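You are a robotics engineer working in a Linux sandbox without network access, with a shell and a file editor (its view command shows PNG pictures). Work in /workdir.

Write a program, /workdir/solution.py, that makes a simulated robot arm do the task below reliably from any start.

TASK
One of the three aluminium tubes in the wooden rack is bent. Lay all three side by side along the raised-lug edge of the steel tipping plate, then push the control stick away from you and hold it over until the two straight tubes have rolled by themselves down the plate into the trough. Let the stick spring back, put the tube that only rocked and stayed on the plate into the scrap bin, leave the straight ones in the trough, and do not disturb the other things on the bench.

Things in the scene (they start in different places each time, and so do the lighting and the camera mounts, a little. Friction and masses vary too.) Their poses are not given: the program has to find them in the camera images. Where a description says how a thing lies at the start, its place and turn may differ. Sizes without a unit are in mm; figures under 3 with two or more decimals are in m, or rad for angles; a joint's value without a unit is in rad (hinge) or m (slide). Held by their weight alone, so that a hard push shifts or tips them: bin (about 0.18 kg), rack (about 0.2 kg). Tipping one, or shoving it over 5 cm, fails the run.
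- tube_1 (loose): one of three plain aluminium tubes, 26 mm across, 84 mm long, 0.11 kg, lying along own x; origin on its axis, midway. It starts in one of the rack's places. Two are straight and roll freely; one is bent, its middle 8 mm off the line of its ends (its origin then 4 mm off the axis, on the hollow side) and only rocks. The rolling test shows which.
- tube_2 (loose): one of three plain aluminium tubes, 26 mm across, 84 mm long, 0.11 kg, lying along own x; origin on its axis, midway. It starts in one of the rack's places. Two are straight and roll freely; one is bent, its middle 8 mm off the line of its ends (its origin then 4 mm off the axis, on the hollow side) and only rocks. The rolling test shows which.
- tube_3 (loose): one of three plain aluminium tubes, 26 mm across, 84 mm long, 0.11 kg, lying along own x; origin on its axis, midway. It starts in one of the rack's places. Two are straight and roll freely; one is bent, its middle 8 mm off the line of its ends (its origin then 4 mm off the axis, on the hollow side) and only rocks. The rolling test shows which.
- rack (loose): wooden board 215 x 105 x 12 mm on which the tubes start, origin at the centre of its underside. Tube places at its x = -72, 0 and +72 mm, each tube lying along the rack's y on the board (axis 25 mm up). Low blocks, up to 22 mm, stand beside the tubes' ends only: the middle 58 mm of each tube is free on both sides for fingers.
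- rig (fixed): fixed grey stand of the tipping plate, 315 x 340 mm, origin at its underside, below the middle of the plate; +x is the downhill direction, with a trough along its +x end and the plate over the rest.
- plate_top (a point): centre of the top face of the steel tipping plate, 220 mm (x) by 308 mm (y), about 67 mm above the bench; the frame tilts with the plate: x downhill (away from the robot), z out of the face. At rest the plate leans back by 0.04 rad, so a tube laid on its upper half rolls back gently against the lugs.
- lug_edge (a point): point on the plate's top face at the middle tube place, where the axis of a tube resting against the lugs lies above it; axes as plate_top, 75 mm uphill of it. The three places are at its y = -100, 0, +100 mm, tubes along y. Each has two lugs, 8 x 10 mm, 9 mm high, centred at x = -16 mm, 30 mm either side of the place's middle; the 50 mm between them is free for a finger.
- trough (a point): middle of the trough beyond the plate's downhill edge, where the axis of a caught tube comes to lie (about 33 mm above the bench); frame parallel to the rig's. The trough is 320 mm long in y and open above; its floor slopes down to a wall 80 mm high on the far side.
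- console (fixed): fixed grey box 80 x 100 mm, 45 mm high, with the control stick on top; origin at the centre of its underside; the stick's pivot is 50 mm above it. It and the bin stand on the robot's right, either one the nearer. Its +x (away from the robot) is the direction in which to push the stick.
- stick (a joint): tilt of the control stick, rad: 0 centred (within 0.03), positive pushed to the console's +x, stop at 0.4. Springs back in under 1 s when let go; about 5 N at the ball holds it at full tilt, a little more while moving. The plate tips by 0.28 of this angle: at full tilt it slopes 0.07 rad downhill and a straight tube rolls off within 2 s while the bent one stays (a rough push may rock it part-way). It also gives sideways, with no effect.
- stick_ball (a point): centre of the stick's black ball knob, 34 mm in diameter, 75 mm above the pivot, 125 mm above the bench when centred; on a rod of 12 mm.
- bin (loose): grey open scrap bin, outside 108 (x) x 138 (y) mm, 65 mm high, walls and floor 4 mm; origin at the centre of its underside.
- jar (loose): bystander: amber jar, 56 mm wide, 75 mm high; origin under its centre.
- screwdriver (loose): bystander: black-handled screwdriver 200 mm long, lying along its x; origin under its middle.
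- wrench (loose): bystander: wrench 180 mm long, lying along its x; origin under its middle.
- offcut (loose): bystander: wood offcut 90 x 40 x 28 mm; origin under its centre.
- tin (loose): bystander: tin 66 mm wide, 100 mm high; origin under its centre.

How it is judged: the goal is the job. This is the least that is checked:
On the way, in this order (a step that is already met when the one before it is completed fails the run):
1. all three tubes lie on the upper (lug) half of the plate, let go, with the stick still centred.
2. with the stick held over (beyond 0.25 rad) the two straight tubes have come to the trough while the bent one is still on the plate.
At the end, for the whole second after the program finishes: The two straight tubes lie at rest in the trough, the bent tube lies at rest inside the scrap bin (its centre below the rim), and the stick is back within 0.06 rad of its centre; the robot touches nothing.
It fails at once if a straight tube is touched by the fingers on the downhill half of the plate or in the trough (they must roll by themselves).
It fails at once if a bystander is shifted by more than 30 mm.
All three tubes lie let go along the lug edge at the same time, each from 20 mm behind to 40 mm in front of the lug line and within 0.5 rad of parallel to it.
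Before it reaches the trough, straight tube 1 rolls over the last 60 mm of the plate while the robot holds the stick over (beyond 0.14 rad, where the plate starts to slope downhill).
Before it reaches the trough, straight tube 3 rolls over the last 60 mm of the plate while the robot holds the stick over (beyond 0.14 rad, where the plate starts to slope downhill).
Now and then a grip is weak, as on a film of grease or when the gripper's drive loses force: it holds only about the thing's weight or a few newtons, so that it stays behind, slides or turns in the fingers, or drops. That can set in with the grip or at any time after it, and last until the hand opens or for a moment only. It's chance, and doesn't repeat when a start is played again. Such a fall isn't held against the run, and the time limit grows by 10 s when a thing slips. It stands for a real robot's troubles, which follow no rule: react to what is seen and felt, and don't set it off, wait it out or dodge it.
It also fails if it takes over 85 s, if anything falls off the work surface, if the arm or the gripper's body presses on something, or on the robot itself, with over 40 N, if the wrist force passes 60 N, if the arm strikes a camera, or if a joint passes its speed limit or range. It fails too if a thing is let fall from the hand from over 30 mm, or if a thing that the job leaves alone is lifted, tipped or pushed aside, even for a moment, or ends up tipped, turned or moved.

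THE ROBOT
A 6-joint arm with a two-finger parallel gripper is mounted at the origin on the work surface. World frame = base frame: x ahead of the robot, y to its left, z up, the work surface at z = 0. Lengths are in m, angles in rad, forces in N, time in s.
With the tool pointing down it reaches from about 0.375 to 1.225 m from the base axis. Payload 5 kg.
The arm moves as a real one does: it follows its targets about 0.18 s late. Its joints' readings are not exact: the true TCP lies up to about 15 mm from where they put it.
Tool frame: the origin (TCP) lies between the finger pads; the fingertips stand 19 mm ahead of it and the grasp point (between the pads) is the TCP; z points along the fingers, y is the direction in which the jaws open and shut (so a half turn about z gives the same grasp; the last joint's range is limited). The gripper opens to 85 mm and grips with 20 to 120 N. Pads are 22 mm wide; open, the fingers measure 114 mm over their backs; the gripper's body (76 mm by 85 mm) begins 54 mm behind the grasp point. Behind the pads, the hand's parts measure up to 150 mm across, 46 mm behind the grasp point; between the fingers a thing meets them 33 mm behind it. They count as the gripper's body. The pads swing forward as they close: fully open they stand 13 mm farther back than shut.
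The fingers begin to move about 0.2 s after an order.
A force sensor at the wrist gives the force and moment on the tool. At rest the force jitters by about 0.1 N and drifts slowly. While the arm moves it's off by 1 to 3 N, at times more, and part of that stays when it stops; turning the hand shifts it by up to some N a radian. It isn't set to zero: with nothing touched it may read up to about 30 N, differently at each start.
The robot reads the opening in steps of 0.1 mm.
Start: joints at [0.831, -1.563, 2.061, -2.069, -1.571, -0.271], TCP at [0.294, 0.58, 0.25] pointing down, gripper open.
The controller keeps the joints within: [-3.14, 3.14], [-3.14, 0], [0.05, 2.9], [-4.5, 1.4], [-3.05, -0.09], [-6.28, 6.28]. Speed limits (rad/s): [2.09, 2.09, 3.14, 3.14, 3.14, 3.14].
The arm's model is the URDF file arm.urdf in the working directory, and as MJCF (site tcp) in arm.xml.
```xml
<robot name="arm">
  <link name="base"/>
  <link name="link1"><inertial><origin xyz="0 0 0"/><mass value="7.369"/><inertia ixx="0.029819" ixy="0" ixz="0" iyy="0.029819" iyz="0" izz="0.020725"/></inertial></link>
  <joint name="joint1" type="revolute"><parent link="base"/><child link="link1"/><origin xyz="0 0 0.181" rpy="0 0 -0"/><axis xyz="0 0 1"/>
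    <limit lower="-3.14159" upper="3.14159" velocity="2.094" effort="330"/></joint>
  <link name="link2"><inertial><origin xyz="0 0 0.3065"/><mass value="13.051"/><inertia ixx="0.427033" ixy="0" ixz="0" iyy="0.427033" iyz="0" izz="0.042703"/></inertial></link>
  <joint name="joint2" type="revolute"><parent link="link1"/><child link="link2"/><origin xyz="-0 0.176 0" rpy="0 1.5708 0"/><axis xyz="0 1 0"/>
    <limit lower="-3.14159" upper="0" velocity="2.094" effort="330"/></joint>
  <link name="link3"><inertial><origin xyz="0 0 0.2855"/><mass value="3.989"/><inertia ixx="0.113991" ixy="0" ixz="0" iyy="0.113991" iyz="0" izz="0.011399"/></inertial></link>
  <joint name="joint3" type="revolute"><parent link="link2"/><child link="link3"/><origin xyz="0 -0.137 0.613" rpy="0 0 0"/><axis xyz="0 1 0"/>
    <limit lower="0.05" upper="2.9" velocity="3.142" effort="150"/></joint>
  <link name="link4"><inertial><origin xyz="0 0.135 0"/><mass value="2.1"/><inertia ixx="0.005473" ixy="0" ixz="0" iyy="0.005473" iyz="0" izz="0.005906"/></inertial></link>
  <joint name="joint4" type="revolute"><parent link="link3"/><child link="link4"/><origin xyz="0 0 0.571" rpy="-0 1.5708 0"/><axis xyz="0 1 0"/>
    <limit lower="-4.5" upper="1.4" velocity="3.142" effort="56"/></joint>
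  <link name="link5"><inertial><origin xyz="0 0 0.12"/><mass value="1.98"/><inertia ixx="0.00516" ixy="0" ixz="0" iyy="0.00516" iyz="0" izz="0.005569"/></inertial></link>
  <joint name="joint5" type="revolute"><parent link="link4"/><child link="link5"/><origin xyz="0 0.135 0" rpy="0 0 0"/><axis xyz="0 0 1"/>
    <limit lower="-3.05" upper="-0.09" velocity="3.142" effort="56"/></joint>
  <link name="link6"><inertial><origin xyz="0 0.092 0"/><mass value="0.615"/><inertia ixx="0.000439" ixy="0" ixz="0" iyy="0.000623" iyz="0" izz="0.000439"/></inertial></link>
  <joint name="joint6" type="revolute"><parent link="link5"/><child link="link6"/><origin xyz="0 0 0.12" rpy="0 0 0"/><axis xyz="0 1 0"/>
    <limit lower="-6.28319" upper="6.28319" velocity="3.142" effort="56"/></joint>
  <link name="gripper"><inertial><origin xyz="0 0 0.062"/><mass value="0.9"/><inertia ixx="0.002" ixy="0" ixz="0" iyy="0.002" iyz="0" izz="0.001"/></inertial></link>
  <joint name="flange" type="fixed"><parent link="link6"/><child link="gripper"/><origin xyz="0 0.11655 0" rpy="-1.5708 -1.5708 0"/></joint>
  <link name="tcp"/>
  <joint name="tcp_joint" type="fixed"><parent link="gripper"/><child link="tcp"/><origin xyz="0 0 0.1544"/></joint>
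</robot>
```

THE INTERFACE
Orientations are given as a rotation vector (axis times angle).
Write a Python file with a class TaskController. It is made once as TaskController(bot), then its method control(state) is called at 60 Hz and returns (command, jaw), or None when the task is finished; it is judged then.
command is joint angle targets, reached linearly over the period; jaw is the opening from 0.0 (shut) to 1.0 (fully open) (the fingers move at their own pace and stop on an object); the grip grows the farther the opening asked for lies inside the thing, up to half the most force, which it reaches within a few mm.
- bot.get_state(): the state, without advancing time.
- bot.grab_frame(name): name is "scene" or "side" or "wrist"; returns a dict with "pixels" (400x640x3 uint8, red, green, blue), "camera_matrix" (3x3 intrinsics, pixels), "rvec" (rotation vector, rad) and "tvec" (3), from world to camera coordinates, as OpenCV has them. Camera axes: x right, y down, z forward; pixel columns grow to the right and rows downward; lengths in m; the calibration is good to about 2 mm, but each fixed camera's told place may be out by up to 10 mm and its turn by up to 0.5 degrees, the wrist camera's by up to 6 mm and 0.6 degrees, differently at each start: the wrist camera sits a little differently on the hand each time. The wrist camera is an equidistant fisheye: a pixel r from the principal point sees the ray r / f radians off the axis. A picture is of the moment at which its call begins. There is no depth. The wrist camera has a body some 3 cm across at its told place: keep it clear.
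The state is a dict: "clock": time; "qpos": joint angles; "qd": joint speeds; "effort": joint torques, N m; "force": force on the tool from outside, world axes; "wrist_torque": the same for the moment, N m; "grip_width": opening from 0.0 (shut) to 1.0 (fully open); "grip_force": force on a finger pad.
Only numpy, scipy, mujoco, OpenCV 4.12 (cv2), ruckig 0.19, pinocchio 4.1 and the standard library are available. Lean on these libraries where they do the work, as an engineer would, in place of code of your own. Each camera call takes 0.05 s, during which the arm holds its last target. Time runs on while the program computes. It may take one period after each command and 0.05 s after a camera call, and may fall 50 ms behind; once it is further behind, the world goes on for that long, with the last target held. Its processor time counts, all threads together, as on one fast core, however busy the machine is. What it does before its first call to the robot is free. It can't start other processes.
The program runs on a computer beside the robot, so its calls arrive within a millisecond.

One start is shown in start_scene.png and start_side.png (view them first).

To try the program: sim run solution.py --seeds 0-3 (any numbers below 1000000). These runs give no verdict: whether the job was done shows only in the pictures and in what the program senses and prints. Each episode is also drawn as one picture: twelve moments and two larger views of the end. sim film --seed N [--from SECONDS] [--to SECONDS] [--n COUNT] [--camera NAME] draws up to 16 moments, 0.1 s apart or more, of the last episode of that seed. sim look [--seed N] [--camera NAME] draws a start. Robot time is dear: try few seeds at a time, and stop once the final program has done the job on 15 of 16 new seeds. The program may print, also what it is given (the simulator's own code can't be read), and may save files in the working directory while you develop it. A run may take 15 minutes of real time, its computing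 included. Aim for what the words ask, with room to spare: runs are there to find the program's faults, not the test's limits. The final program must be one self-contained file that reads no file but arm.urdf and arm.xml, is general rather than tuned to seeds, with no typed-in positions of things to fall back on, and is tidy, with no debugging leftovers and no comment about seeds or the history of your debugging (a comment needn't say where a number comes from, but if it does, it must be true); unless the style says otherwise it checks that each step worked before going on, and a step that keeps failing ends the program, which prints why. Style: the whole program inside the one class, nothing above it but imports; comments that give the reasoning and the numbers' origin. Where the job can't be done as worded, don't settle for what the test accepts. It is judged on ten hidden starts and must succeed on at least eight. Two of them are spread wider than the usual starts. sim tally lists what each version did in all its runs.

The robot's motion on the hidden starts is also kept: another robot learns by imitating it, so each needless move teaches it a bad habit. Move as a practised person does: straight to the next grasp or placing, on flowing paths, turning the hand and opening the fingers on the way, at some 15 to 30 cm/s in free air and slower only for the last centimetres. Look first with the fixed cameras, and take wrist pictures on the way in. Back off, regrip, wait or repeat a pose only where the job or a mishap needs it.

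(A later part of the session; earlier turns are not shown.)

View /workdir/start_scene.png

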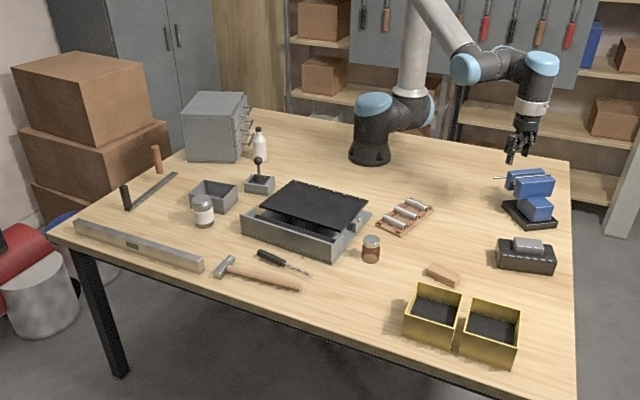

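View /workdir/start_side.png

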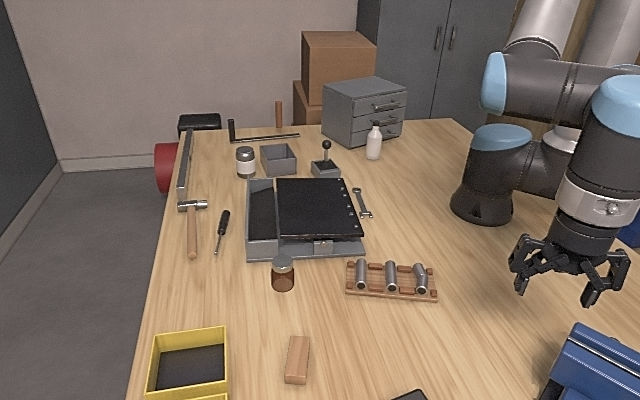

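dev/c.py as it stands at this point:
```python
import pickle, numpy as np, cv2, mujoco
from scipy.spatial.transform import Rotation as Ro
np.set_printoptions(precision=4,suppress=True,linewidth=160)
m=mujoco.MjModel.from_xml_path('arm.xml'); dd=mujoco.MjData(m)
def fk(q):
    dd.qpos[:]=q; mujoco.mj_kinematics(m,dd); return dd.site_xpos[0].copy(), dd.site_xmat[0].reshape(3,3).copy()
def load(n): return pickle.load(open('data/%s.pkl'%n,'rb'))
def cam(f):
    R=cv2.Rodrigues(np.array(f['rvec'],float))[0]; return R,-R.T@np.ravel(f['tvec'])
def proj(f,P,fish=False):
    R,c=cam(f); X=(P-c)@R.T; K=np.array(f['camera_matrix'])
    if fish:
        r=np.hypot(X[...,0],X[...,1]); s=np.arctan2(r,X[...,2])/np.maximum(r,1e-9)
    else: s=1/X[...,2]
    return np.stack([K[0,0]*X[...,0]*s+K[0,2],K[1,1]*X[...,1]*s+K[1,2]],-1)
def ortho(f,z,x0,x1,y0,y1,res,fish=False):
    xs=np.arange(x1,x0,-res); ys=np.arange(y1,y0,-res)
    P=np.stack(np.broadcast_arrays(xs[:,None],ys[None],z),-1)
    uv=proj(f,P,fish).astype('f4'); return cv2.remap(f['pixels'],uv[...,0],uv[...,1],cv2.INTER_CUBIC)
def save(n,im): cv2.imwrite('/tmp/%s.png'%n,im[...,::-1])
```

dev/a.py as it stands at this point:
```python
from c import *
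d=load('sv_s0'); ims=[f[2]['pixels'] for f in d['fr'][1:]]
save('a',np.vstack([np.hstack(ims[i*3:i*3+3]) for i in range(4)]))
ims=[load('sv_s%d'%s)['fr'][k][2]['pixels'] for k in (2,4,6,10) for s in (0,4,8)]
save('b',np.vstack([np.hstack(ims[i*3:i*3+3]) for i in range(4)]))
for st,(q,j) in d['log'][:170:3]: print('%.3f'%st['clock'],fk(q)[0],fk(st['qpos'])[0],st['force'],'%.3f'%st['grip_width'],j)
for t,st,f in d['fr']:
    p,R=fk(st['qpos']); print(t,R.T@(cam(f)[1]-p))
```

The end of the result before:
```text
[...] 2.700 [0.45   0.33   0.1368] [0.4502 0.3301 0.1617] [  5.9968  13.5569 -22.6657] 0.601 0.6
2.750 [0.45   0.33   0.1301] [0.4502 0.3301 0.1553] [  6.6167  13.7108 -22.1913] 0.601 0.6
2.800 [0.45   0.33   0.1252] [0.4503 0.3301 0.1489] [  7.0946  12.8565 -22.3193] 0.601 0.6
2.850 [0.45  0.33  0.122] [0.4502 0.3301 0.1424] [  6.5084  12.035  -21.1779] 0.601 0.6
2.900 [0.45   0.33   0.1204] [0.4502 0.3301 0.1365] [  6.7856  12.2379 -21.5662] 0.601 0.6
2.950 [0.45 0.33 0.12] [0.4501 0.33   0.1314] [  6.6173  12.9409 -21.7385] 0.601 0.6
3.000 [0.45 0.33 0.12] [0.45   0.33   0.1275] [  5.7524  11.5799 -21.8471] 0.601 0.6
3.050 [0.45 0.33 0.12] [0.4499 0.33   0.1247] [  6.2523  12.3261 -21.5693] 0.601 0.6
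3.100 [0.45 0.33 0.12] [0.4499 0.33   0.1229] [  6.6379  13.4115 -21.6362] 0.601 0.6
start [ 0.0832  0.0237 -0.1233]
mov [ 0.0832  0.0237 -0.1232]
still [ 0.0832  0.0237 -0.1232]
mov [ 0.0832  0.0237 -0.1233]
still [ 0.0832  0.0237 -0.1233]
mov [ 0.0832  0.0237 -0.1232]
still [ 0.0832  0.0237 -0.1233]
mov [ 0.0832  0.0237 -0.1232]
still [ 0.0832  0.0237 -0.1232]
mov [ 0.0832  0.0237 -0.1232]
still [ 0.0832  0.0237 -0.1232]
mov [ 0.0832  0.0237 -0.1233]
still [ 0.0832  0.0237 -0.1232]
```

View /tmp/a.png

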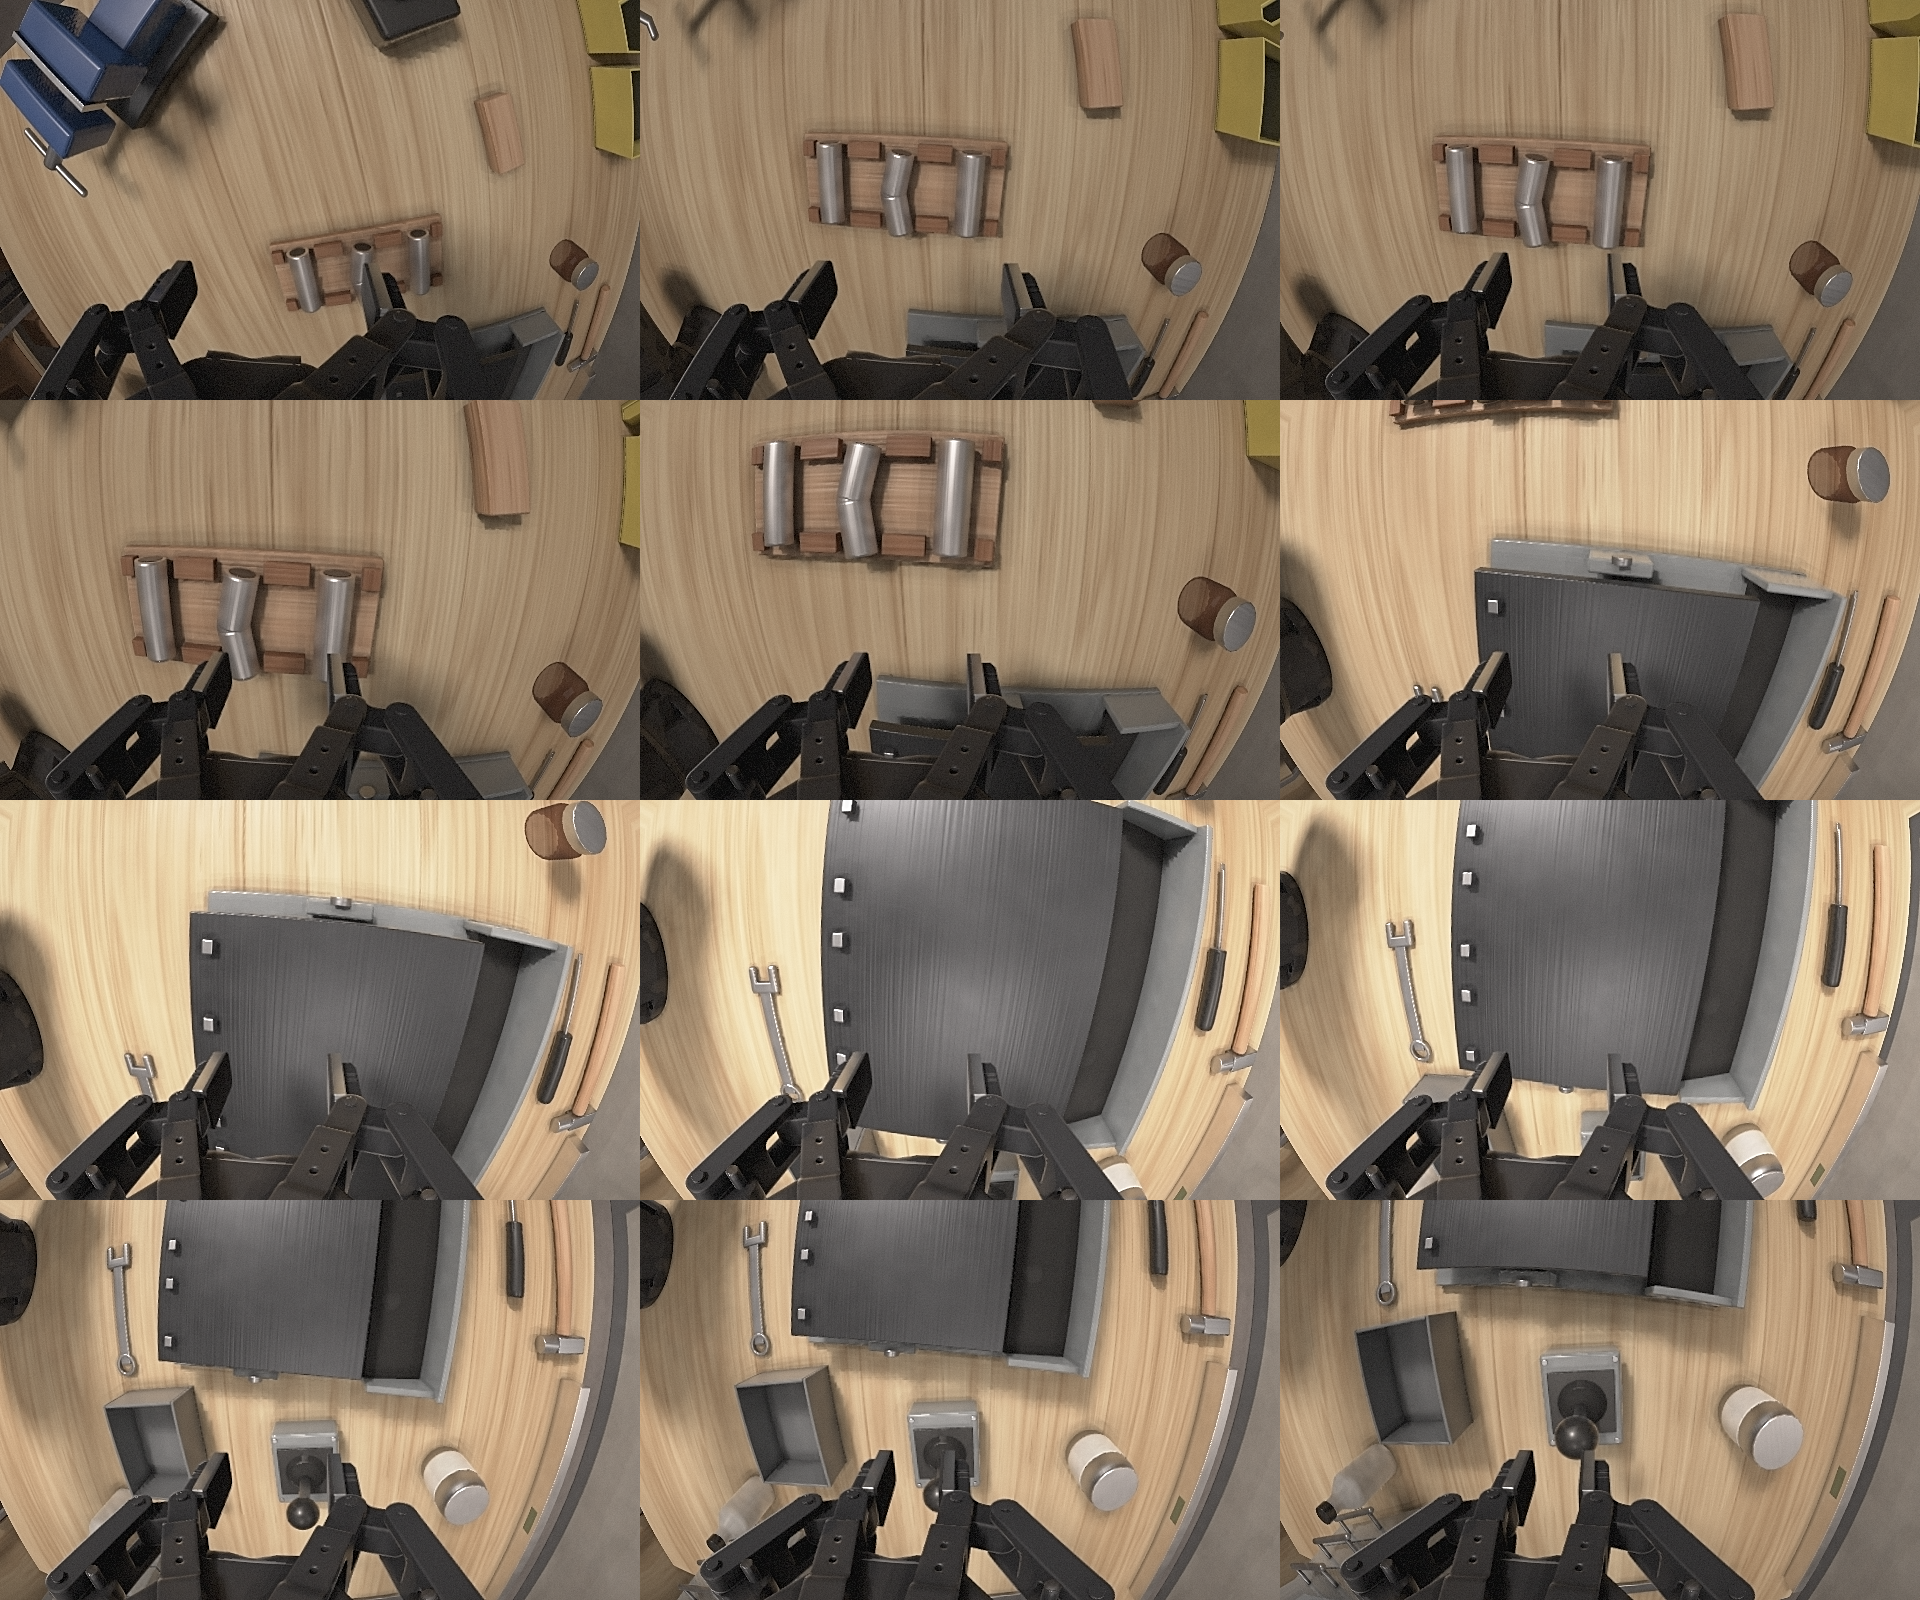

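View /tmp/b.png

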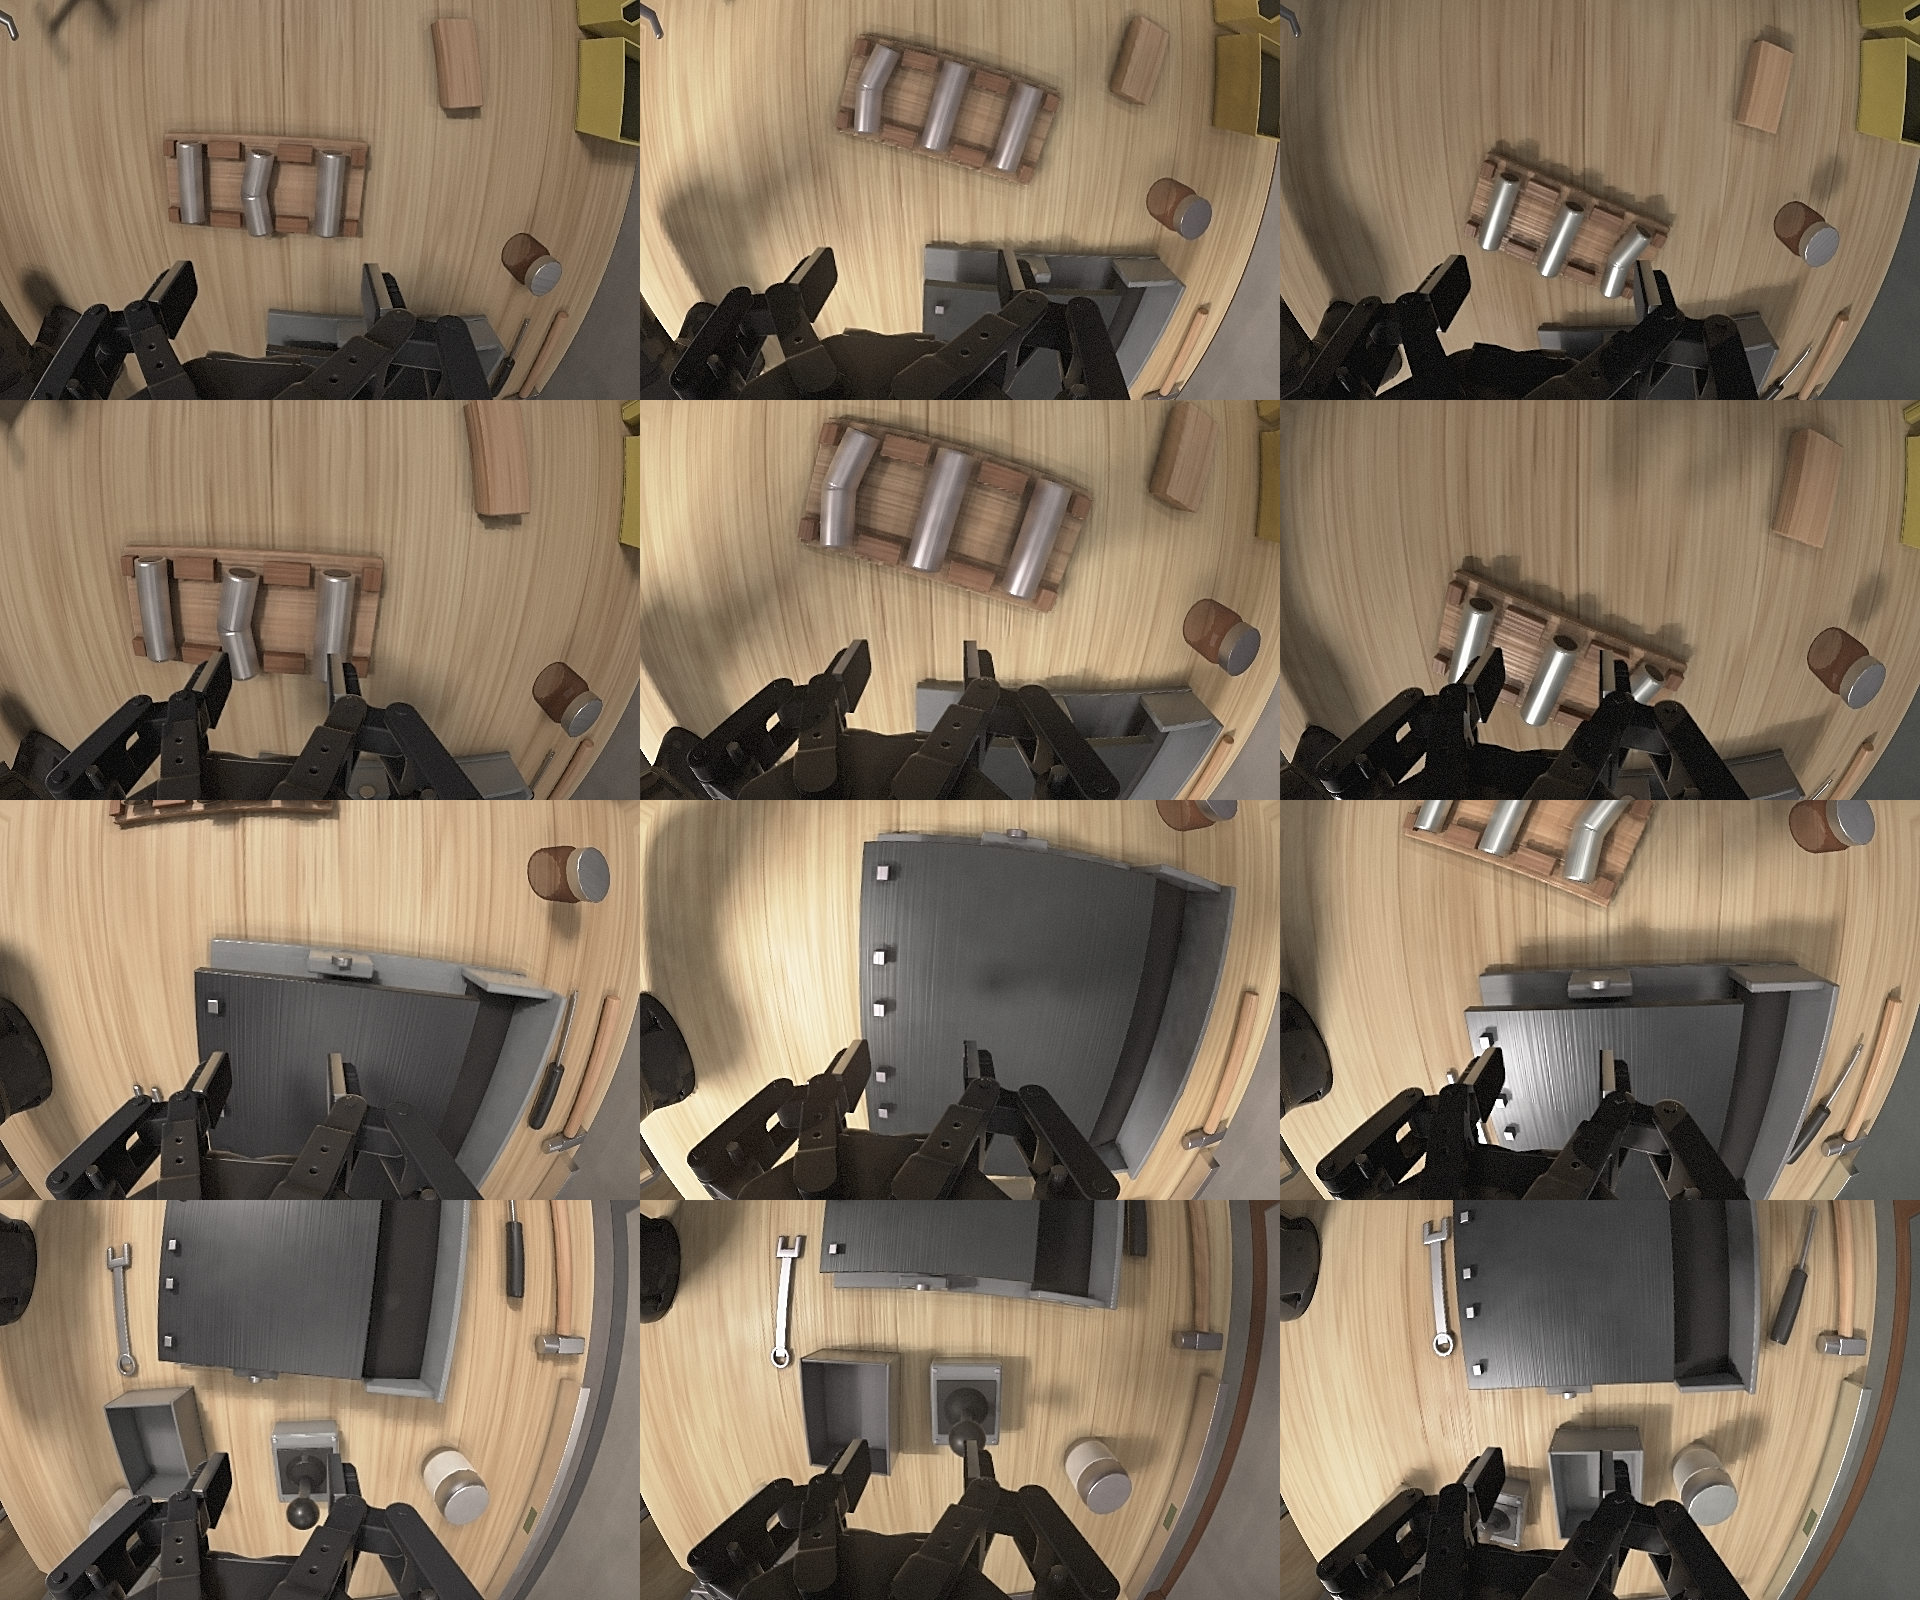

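```bash
cd /workdir; cat > dev/a.py <<'E'
from c import *
def up(im,k): return cv2.resize(im,None,fx=k,fy=k,interpolation=cv2.INTER_CUBIC)
def gam(im): return (255*(im/255.)**.6).astype('u1')
ims=[]
for s in range(8):
    f=load('start_s%d'%s); p,R=fk(f['state']['qpos']); w=f['wrist']; im=up(gam(w['pixels']),3)
    for sg in(-1,1):
        P=np.array([[x,sg*y,z] for x in(-.011,.011) for y in(.0425,.05) for z in(.006,-.0315)])
        for u in proj(w,p+P@R.T,True): cv2.circle(im,tuple(((u+.5)*3).astype(int)),2,(255,0,0),-1)
    ims.append(im[690:1080,330:1290])
save('a',np.vstack([np.hstack(ims[i*2:i*2+2]) for i in range(4)]))
a=load('sv_s0');b=load('sv_s4')
save('b',np.vstack([np.hstack([up(a['fr'][5][2]['pixels'][10:190,90:390],3),up(b['fr'][4][2]['pixels'][20:200,150:450],3)]),np.hstack([up(a['fr'][12][2]['pixels'][90:270,60:360],3),up(a['fr'][7][2]['pixels'][60:240,280:580],3)]),np.hstack([up(a['scene']['pixels'][140:320,150:450],3),up(a['side']['pixels'][130:310,170:470],3)])]))
E
python dev/a.py
```

View /tmp/a.png

View /tmp/b.png

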